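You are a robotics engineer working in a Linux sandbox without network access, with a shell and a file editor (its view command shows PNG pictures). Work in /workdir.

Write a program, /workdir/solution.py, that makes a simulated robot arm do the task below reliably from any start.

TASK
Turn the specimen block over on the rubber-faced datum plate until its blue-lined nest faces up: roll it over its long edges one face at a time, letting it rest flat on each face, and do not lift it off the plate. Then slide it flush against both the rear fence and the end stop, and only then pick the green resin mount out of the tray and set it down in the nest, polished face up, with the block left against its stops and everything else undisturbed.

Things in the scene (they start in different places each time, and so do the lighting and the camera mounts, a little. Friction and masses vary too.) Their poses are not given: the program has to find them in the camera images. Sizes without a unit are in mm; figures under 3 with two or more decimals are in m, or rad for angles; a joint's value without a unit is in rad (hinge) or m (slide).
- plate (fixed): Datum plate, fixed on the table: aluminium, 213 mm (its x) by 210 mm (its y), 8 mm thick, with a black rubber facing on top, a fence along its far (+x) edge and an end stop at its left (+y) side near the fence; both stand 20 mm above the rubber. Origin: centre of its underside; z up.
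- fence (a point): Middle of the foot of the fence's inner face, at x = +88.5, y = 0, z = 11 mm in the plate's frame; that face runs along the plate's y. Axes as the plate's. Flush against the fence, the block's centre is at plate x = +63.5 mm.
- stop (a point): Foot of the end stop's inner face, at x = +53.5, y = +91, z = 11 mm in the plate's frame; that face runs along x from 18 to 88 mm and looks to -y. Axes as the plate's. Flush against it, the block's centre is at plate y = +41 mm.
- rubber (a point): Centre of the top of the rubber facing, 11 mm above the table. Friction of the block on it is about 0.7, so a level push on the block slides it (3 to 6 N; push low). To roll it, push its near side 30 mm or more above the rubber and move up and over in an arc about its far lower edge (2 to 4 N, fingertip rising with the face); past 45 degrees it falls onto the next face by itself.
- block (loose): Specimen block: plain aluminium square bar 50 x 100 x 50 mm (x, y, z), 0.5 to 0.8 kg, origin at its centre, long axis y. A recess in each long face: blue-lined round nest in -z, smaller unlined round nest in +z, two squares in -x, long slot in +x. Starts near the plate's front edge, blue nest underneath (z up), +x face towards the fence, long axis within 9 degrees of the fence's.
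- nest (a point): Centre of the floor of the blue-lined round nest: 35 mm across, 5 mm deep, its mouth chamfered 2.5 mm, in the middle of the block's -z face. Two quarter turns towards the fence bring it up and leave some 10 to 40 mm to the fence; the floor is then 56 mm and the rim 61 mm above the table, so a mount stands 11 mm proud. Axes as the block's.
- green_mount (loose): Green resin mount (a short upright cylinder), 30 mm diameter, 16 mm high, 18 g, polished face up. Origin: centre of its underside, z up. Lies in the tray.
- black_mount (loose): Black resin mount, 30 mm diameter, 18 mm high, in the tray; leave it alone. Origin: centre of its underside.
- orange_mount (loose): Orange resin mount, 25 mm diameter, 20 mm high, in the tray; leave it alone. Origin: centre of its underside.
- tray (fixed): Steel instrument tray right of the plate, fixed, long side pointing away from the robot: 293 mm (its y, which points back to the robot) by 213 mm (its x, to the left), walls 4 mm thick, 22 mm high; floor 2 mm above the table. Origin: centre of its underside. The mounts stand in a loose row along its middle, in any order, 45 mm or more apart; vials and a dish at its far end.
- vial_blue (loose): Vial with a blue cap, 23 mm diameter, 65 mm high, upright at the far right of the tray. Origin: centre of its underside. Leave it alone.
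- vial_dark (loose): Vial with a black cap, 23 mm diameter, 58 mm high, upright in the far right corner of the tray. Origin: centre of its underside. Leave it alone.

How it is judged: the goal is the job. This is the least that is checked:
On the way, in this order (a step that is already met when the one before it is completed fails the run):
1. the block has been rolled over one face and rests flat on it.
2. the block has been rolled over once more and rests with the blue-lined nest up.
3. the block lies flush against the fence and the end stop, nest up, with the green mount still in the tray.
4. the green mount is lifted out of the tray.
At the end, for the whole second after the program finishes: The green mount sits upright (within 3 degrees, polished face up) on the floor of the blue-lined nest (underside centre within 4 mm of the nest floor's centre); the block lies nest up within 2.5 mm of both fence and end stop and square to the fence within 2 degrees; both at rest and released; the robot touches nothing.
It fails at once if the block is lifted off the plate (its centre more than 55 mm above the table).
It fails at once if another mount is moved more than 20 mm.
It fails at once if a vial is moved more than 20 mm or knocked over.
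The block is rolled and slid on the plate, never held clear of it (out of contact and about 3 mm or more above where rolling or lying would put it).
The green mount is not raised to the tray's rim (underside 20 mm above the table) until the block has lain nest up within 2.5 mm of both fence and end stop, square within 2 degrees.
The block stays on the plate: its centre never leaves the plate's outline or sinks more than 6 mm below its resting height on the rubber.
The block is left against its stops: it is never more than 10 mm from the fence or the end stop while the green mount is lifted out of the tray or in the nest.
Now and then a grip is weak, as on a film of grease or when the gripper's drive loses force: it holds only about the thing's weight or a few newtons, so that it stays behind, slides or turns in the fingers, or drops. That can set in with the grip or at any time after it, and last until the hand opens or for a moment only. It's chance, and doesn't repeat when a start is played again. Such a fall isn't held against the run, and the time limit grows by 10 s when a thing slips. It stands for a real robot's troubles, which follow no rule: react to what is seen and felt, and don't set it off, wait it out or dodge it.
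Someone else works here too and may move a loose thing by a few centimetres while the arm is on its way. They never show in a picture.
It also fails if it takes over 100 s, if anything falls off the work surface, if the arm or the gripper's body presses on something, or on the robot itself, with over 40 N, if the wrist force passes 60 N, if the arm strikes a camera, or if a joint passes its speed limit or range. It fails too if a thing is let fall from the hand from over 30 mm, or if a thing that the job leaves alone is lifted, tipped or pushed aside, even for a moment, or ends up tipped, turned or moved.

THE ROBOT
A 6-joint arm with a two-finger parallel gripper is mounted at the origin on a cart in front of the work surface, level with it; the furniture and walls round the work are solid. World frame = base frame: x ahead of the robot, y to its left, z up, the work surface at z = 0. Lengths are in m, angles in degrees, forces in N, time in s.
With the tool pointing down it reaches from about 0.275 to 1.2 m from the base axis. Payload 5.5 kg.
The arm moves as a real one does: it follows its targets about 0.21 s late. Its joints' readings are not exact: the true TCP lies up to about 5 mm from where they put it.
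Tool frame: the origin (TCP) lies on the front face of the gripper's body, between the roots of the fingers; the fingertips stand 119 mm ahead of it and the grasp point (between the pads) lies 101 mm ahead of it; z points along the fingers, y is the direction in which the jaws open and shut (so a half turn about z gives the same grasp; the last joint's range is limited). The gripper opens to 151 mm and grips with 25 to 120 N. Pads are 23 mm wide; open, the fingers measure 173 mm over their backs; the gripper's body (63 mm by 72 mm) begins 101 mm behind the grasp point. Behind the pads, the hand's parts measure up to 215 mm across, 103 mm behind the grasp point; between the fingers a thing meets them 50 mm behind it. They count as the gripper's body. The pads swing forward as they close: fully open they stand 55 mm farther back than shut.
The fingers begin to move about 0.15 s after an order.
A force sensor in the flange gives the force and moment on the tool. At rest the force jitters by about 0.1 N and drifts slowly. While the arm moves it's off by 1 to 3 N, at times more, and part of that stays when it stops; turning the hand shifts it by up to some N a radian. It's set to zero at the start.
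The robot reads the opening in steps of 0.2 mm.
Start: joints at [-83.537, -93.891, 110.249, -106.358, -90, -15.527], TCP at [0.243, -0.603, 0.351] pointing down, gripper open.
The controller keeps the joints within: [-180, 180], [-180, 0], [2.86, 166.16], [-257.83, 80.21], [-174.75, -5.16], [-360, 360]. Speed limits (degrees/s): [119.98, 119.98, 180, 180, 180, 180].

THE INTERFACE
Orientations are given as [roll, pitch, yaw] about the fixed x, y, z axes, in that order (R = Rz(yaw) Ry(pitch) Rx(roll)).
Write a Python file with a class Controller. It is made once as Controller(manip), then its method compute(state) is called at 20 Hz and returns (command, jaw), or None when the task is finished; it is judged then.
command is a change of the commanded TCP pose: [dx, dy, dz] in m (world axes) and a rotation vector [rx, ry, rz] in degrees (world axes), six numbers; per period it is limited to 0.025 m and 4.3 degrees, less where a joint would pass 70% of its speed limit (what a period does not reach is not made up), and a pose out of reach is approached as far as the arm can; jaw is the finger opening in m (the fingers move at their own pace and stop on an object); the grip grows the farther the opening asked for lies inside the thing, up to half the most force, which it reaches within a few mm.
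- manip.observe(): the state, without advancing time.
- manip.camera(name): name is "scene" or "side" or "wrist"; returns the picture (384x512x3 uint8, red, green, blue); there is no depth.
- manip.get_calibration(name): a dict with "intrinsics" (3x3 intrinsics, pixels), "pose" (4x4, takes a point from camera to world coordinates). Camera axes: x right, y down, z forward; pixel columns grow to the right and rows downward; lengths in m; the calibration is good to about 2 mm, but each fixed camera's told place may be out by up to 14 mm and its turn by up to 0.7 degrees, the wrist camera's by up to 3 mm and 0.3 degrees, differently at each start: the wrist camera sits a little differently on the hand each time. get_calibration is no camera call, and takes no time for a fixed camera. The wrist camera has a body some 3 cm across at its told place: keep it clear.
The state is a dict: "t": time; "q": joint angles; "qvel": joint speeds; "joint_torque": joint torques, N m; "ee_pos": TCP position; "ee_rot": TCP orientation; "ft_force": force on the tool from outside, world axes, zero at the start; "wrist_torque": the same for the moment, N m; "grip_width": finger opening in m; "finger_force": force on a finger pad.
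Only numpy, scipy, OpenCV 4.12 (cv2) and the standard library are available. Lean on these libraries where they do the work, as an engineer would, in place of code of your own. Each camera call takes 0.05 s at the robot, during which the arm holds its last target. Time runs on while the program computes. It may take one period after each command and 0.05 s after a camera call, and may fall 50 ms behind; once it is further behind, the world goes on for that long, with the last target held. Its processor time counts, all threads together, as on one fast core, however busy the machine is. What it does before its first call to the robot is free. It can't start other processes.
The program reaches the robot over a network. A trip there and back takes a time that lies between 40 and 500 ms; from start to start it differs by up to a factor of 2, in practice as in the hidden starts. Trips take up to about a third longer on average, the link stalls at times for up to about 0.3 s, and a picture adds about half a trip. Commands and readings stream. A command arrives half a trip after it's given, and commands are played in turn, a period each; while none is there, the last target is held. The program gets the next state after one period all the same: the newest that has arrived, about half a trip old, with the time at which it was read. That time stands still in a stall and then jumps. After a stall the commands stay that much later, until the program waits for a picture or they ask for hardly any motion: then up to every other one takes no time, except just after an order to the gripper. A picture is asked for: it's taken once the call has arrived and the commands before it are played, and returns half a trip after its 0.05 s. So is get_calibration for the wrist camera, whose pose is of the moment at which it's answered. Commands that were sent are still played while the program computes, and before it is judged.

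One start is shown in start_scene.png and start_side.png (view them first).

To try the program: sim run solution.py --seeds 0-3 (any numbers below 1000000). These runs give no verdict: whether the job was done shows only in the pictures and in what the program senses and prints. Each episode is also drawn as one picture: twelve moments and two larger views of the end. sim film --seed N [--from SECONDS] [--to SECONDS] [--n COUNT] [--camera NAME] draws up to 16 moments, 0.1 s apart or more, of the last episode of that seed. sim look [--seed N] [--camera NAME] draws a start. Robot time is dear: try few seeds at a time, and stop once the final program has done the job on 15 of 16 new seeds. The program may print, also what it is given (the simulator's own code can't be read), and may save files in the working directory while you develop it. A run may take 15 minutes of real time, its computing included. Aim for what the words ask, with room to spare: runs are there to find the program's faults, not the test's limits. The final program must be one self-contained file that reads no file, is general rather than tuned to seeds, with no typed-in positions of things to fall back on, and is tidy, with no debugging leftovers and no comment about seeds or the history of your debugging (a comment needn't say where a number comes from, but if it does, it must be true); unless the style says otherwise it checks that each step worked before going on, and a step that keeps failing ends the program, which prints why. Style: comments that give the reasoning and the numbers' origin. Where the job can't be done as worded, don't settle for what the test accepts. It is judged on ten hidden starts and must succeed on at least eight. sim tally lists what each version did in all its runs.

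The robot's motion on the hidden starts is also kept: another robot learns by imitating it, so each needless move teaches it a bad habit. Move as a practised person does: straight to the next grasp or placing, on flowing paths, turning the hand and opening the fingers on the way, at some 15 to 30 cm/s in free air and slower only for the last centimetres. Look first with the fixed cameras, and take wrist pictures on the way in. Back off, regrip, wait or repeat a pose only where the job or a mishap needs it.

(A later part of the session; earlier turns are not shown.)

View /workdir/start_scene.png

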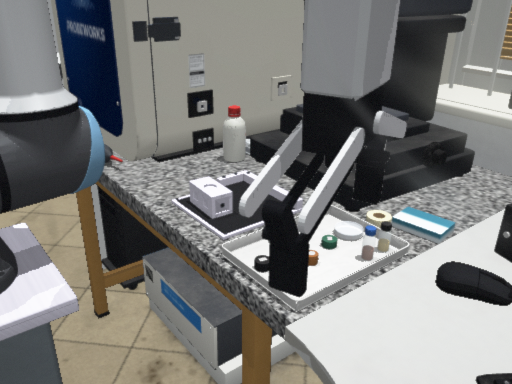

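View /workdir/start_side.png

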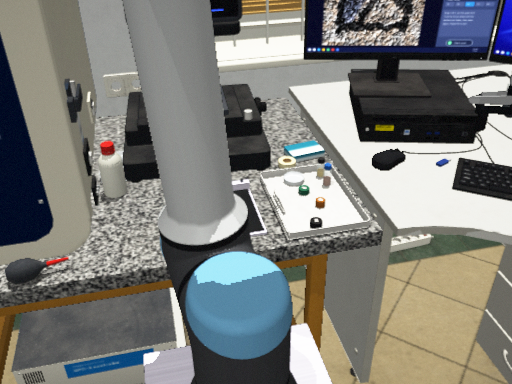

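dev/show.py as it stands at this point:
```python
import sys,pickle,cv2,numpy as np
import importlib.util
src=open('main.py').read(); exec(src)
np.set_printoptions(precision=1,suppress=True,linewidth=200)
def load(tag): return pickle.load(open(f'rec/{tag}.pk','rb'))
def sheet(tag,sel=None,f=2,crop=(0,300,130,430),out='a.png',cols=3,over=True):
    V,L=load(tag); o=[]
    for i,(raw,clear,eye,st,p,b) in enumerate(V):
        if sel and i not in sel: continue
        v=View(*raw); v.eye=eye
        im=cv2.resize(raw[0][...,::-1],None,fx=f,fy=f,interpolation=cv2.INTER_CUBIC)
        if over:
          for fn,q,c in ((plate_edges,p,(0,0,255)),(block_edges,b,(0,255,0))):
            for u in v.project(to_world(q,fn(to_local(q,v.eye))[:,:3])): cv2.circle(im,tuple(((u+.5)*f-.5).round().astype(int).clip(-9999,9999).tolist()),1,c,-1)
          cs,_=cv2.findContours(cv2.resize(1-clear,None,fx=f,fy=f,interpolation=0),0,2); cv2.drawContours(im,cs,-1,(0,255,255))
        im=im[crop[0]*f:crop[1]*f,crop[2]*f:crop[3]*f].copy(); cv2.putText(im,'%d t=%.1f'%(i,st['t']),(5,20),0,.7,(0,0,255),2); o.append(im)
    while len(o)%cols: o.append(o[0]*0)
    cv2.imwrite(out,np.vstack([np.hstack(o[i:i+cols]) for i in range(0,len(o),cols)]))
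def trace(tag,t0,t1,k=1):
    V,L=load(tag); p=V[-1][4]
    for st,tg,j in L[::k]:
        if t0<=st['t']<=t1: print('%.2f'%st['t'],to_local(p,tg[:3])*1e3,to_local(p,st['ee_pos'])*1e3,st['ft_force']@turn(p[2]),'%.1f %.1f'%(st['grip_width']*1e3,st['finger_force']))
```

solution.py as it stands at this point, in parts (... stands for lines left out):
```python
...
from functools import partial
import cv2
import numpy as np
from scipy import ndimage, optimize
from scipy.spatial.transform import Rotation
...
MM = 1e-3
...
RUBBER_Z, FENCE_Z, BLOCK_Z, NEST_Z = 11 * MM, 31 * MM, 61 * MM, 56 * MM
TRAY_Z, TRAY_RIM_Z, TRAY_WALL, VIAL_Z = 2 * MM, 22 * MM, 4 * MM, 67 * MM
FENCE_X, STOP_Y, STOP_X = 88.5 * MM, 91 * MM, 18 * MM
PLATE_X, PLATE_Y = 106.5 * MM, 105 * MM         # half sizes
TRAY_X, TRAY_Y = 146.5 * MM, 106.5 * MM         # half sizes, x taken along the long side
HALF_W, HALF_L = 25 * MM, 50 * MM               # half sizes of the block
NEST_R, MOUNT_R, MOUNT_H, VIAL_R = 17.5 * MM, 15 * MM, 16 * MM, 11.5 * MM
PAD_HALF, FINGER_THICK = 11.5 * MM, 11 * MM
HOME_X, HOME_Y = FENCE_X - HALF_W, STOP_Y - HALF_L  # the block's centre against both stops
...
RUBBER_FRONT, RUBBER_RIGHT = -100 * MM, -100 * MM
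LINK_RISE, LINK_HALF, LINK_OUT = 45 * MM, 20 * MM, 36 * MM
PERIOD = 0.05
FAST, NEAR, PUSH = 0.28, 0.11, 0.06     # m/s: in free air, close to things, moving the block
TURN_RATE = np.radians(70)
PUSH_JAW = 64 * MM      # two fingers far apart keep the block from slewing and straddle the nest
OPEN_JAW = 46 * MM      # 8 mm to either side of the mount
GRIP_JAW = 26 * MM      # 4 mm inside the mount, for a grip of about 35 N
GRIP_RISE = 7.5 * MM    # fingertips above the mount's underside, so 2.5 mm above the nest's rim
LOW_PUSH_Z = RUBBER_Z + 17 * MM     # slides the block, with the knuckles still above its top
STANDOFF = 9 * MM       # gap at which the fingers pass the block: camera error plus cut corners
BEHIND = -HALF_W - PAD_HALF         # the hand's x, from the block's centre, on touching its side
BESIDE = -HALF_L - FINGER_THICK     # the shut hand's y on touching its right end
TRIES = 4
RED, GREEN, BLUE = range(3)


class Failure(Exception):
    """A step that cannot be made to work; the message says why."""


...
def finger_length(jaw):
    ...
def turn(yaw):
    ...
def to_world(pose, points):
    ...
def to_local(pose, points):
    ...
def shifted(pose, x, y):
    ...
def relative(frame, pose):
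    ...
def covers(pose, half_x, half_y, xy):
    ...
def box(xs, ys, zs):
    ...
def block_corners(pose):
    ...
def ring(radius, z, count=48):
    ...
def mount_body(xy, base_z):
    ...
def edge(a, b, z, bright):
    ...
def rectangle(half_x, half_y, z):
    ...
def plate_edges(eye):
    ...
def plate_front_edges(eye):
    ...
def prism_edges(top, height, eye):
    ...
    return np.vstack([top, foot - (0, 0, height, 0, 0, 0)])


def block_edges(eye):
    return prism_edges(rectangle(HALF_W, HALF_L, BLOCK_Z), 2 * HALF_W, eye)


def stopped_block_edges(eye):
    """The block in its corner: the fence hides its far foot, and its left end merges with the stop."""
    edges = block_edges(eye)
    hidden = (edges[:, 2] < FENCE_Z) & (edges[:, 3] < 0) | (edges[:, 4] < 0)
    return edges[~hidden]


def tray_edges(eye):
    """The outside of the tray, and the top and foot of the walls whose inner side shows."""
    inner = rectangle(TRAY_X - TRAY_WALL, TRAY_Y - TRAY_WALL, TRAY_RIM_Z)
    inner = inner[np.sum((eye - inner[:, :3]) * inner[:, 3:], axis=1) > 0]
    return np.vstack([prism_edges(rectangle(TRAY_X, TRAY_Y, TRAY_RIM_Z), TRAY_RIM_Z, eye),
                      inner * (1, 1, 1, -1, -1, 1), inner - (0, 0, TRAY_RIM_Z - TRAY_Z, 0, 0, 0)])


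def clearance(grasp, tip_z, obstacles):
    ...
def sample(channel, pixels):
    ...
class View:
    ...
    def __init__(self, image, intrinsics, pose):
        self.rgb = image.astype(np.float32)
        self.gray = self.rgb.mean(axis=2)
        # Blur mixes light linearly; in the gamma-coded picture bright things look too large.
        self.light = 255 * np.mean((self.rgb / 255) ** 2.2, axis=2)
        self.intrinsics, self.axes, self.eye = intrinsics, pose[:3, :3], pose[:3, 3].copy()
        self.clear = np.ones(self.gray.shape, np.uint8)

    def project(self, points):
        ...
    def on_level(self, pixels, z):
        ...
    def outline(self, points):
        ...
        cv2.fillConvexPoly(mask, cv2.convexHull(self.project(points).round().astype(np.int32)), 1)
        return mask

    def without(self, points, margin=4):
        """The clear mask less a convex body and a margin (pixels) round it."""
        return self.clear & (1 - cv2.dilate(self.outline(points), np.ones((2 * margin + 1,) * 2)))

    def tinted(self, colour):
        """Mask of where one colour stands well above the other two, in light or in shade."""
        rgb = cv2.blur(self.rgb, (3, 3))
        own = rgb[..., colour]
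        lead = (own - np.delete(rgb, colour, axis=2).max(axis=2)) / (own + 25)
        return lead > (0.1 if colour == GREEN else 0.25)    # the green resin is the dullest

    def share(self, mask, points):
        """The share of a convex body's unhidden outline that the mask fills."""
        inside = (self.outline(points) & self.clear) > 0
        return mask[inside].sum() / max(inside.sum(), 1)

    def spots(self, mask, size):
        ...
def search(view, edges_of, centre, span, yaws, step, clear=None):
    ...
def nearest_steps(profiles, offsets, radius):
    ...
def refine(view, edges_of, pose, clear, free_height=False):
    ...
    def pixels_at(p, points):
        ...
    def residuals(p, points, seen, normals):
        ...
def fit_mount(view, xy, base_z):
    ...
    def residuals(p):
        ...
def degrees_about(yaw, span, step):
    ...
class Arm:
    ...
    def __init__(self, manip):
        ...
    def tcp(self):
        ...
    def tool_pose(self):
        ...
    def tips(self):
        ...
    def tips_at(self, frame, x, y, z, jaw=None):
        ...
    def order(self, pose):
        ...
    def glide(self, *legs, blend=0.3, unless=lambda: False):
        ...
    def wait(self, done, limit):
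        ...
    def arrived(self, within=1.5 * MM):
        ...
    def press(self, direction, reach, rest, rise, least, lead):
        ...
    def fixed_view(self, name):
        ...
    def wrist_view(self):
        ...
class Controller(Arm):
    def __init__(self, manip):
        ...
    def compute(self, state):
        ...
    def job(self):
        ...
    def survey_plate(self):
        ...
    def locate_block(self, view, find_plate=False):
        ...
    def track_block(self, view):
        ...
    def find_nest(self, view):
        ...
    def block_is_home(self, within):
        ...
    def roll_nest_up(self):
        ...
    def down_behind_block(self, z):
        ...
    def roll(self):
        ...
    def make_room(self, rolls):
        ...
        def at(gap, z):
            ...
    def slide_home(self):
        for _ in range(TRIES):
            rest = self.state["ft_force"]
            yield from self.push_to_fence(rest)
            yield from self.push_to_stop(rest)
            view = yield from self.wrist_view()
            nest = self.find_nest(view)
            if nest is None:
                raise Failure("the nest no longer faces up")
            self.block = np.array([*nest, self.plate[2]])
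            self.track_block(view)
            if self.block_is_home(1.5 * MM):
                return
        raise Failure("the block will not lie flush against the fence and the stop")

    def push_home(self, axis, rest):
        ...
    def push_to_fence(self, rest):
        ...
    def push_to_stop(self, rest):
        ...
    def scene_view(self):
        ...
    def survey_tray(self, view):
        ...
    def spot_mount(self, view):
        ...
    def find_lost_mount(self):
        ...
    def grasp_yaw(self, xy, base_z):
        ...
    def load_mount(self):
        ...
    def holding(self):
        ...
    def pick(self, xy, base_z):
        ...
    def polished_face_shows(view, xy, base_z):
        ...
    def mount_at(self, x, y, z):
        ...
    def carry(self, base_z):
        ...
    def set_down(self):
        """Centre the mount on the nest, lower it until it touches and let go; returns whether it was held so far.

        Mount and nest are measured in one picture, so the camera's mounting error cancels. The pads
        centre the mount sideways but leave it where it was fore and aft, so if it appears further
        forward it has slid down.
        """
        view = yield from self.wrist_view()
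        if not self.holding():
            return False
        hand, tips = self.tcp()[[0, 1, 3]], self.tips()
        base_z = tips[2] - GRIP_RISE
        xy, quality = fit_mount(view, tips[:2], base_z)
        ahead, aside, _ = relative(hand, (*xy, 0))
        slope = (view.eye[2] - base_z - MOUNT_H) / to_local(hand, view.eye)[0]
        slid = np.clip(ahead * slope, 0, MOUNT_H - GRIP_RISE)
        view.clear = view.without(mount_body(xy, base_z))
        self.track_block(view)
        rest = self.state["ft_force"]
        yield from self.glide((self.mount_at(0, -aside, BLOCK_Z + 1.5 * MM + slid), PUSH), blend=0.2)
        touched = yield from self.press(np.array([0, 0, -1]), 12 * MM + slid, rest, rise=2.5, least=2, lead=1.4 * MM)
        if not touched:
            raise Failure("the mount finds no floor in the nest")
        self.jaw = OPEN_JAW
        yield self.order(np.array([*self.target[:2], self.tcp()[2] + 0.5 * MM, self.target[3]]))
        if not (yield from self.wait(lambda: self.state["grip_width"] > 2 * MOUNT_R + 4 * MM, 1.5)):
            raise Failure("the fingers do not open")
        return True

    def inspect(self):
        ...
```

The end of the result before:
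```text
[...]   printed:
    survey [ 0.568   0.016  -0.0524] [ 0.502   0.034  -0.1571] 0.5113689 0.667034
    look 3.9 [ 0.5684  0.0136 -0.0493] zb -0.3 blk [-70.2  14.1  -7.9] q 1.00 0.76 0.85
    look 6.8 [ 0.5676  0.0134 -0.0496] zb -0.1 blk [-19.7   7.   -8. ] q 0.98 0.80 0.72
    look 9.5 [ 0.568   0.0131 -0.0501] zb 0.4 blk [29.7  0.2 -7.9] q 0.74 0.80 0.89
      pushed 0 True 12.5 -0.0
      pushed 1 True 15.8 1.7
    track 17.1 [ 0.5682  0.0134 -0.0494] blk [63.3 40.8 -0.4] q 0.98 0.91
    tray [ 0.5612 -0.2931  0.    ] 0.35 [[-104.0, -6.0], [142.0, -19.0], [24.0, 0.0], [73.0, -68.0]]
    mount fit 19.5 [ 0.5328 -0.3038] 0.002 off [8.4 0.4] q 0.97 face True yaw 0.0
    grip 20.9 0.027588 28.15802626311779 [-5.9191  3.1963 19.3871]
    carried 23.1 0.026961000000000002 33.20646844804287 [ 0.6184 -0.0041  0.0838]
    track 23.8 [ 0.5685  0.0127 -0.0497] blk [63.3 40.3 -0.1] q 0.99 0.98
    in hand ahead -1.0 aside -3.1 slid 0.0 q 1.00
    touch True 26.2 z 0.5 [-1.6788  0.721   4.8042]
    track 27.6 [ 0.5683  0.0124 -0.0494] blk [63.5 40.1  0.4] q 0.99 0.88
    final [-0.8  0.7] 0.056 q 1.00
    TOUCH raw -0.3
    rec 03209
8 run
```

```bash
cd /workdir/dev; python3 -c "
from show import *
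sheet('11568',[4],f=5,crop=(100,280,90,450),cols=1); a=cv2.imread('a.png')
o=[]
for t in ('22195','07682','10684'):
  V,L=load(t); raw=V[5][0]; v=View(*raw); im=raw[0][...,::-1].copy()
  for k in range(3):
    cs,_=cv2.findContours(v.tinted(k).astype('u1'),0,1); 
    im2=im
  m=np.dstack([v.tinted(k) for k in (2,1,0)]).astype('u1')*255
  o.append(cv2.resize(np.vstack([im[180:310,200:400],m[180:310,200:400]]),None,fx=3,fy=3,interpolation=0))
cv2.imwrite('a.png',np.vstack([a,np.hstack(o)]))"
```

View /workdir/dev/a.png

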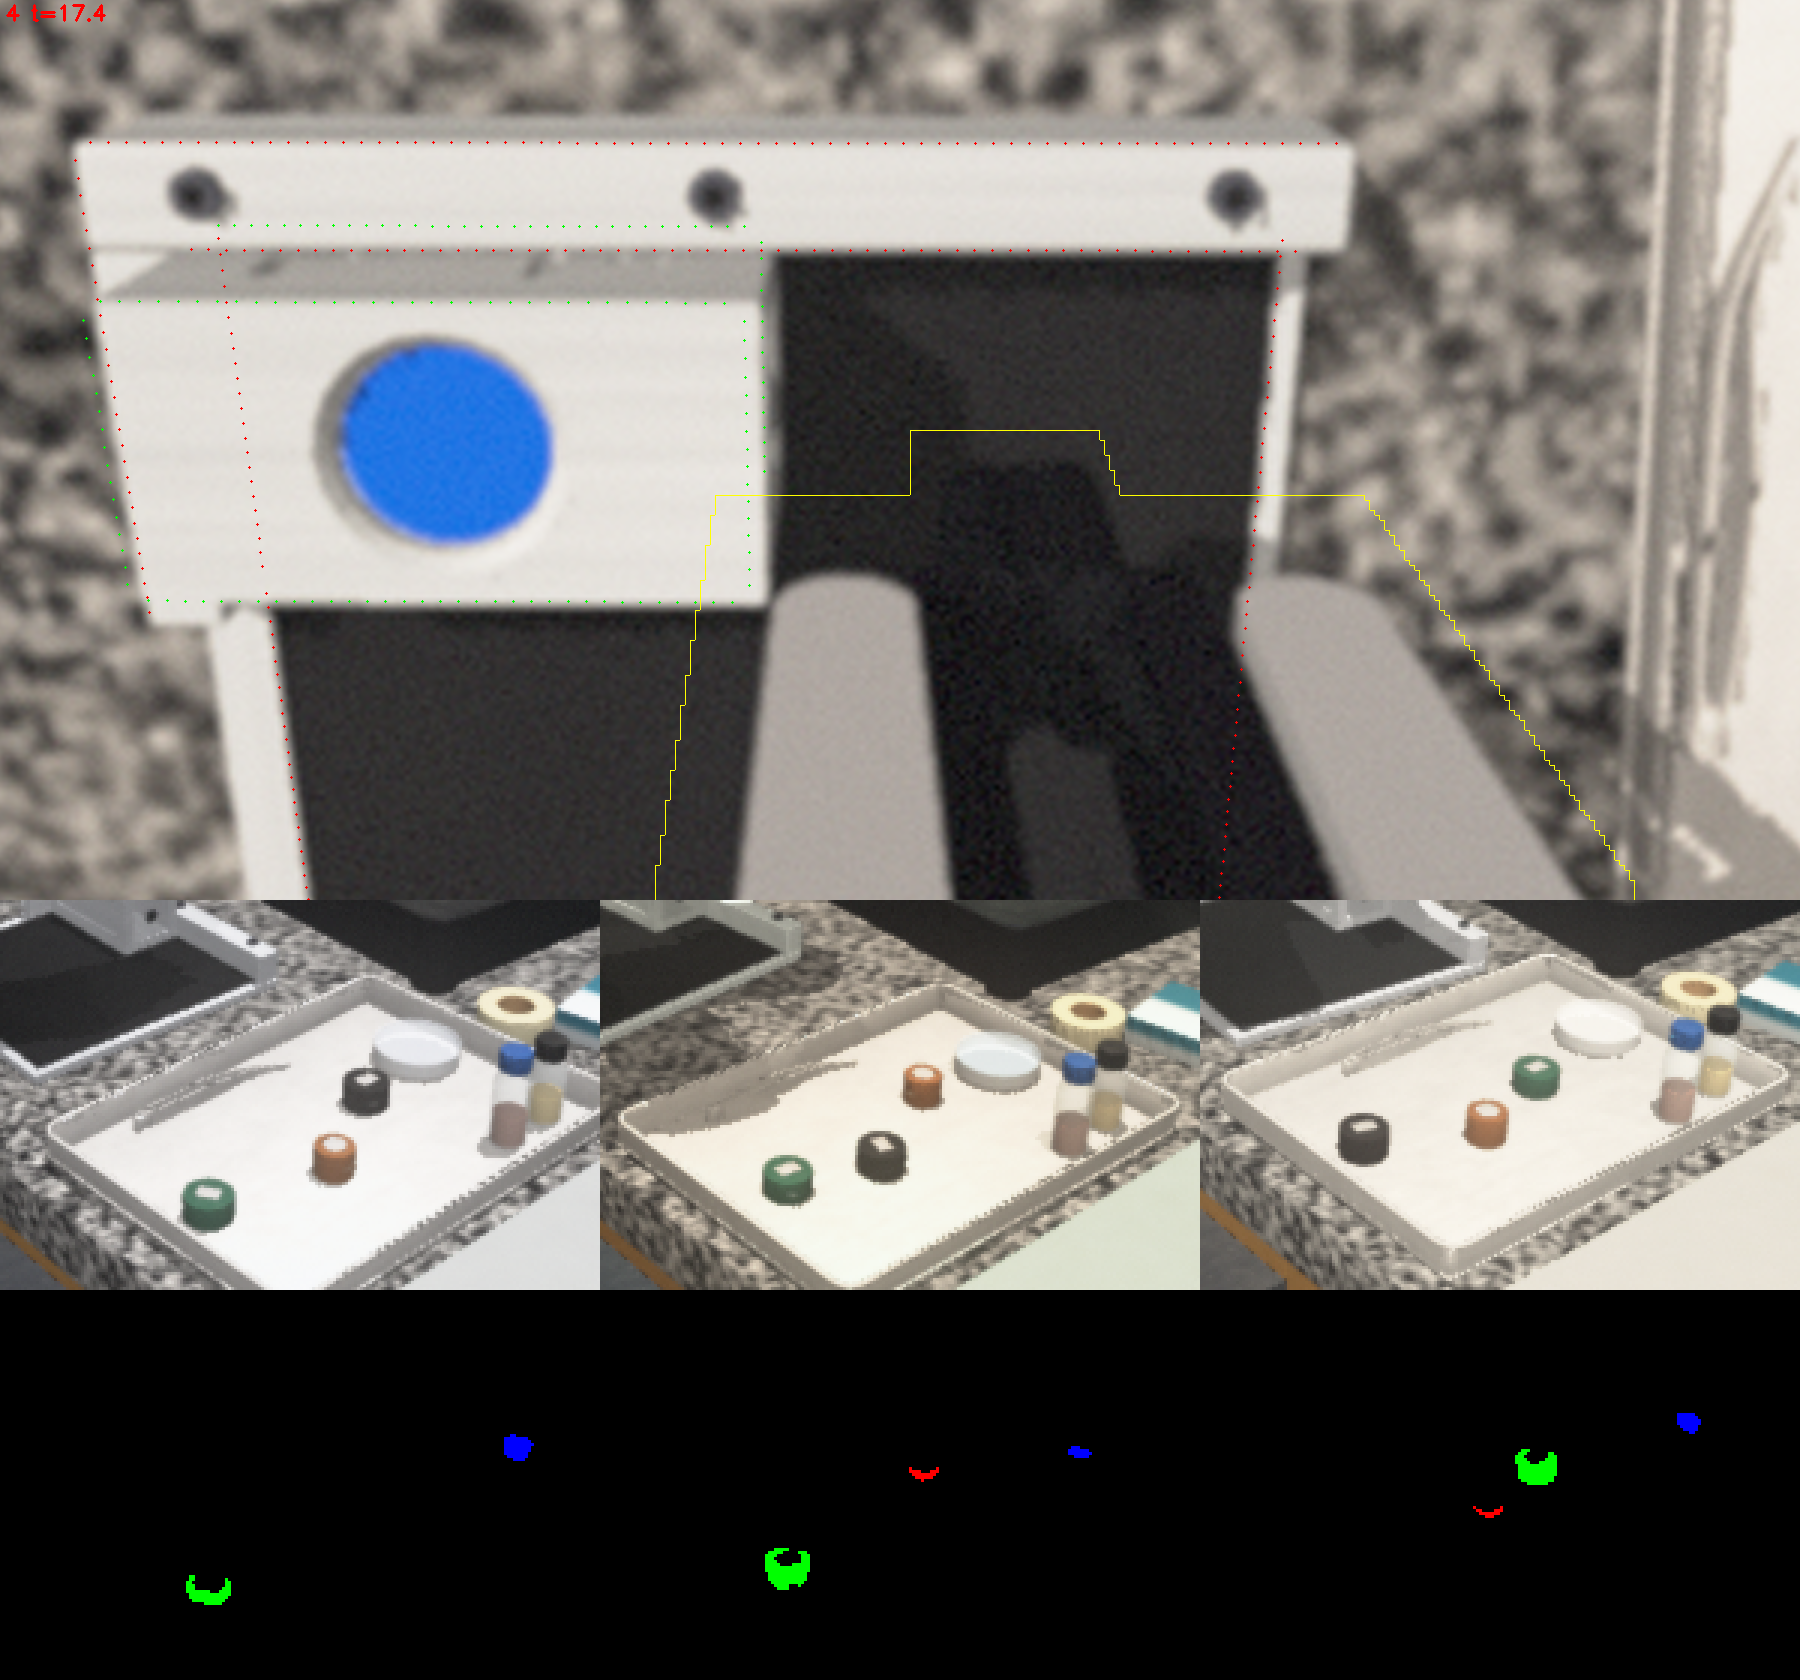

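```bash
cd /workdir/dev; python3 - <<'E'
exec(open('ed.py').read())
rep("RED, GREEN, BLUE = range(3)","""# Range of hue in degrees and least saturation, wide enough for tinted light, shade and haze.
ORANGE, GREEN, BLUE = (10, 40, 0.4), (105, 178, 0.2), (200, 245, 0.33)""")
rep("RED)","ORANGE)",2)
between("    def tinted(","    def share(",'''    def tinted(self, colour):
        """Mask of a colour. In dark places hue is mere noise, so a chroma of 12 grey levels is needed too."""
        hue, saturation, value = cv2.split(self.hsv)
        return (hue > colour[0]) & (hue < colour[1]) & (saturation > colour[2]) & (saturation * value > 12)

''')
rep('''        self.rgb = image.astype(np.float32)
        self.gray = self.rgb.mean(axis=2)
''','''        rgb = image.astype(np.float32)
        self.gray = rgb.mean(axis=2)
        self.hsv = cv2.cvtColor(cv2.GaussianBlur(rgb, (3, 3), 0), cv2.COLOR_RGB2HSV)
''')
rep("(self.rgb / 255)","(rgb / 255)")
between("def stopped_block_edges","def tray_edges",'''def stopped_block_edges(_eye):
    """The top of the block in its corner, less its left end, which merges with the stop."""
    edges = rectangle(HALF_W, HALF_L, BLOCK_Z)
    return edges[edges[:, 4] >= 0]


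''')
rep('''            self.track_block(view)
            print('nest', (relative(self.block, (*nest, 0)) * 1e3).round(1)[:2])  # DEV
''','''            self.track_block(view)
            print('nest', (relative(self.block, (*nest, 0)) * 1e3).round(1)[:2])  # DEV
            # From here the right end is seen edge-on, and the nest tells the block's place better.
            self.block[:2] = nest
''')
save()
E
cat > t5.py <<'E'
from show import *
import glob
np.set_printoptions(precision=1)
o=[];o2=[]
for f in sorted(glob.glob('rec/*.pk')):
    V,L=pickle.load(open(f,'rb')); line=f
    for i,(raw,clear,eye,st,p,b) in enumerate(V):
        v=View(*raw); v.eye=eye; v.clear=clear
        m=np.dstack([v.tinted(k) for k in (BLUE,GREEN,ORANGE)]).astype('u1')*255
        mix=np.where(m.any(2)[...,None],m,raw[0][...,::-1]//2)
        if raw[1][0,0]>400:
            if i>0: o.append(cv2.resize(mix[160:320,190:430],None,fx=1.5,fy=1.5,interpolation=0))
            continue
        if i==4:
            px=v.spots(v.tinted(BLUE),.035)[0]; line+=' nest %s'%(relative(p,(*v.on_level(px,NEST_Z)[:2],0))[:2]*1e3)
        if i<6: continue
        if i==7: o2.append(cv2.resize(mix[120:240,210:390],None,fx=2,fy=2,interpolation=0))
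        z=TRAY_Z if st['ee_pos'][1]<-.15 else st['ee_pos'][2]-finger_length(st['grip_width'])-GRIP_RISE if st['grip_width']<.031 else NEST_Z
        v.clear=np.ones_like(clear) if z==NEST_Z else clear|v.outline(to_world((*st['ee_pos'][:2],np.radians(st['ee_rot'][2])),box((-.02,.02),(-.009,.009),(z,z+.016))))
        for px in v.spots(v.tinted(GREEN),.03)[:1]:
            xy0=v.on_level(px,z+.008)[:2]; xy,q=fit_mount(v,xy0,z); line+=' | %s %.2f'%(xy*1e3,q)
            g=v.tinted(GREEN); line+=' h%d-%d s%.2f'%(*np.percentile(v.hsv[g][:,0],[10,90]),np.median(v.hsv[g][:,1]))
    print(line)
def grid(o,n):
    o=o+[o[0]*0]*(-len(o)%n); return np.vstack([np.hstack(o[i:i+n]) for i in range(0,len(o),n)])
cv2.imwrite('a.png',np.vstack([grid(o[:15],5),grid(o2[:15],5)]))
E
python3 t5.py
```

View /workdir/dev/a.png

```text
rec/03209.pk nest [63.4 41.5] | [ 533.  -303.7] 0.98 h138-145 s0.28 | [632.4  47.6] 0.99 h147-152 s0.35 | [633.4  50.1] 0.99 h145-151 s0.31
rec/04641.pk nest [63.4 41.6] | [ 508.8 -291.6] 0.96 h139-148 s0.45 | [613.8   1.2] 1.00 h144-151 s0.43 | [614.8   1.6] 0.93 h143-151 s0.44
rec/05770.pk nest [63.4 41.3] | [ 506.4 -313.9] 0.94 h131-136 s0.25 | [627.5   8.1] 0.98 h141-146 s0.34 | [629.4  10.9] 0.85 h138-143 s0.29
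rec/07514.pk nest [63.3 40.8] | [ 453.1 -293.1] 1.00 h140-150 s0.39 | [606.6   5.7] 1.00 h144-151 s0.40 | [607.2   4.7] 1.00 h143-153 s0.39
rec/07682.pk nest [63.4 41.5] | [ 450.6 -295. ] 0.98 h126-144 s0.41 | [610.9  71.9] 1.00 h136-148 s0.41 | [612.1  71.5] 0.97 h132-148 s0.42
rec/10684.pk nest [63.3 41.1] | [ 575.1 -288.6] 0.97 h131-145 s0.42 | [634.3  -0.1] 1.00 h139-147 s0.42 | [635.1  -2.3] 0.98 h137-148 s0.42
rec/11568.pk nest [63.2 41.8]
rec/13147.pk nest [63.  41.2] | [ 515.  -292.3] 0.98 h134-143 s0.29 | [635.4  21.2] 1.00 h143-150 s0.34 | [638.4  20.8] 0.96 h142-149 s0.31
rec/13306.pk nest [63.4 41.3] | [ 584.7 -281.7] 0.97 h133-145 s0.43 | [630.4  47.4] 1.00 h140-147 s0.43 | [632.9  46.8] 0.99 h138-147 s0.43
rec/13484.pk nest [63.5 41.4] | [ 456.3 -293. ] 0.99 h142-151 s0.42 | [625.8  56.4] 1.00 h145-152 s0.42 | [626.1  55.2] 0.99 h144-152 s0.43
rec/17409.pk nest [63.3 41.3] | [ 462.9 -294.9] 0.96 h145-153 s0.45 | [615.7  59.3] 1.00 h149-154 s0.45 | [616.6  58.2] 0.97 h149-153 s0.46
rec/22195.pk nest [63.2 41.2] | [ 443.9 -308.2] 0.98 h143-151 s0.47 | [621.8   8.8] 1.00 h147-152 s0.47 | [622.8   9.4] 0.99 h146-153 s0.48
```

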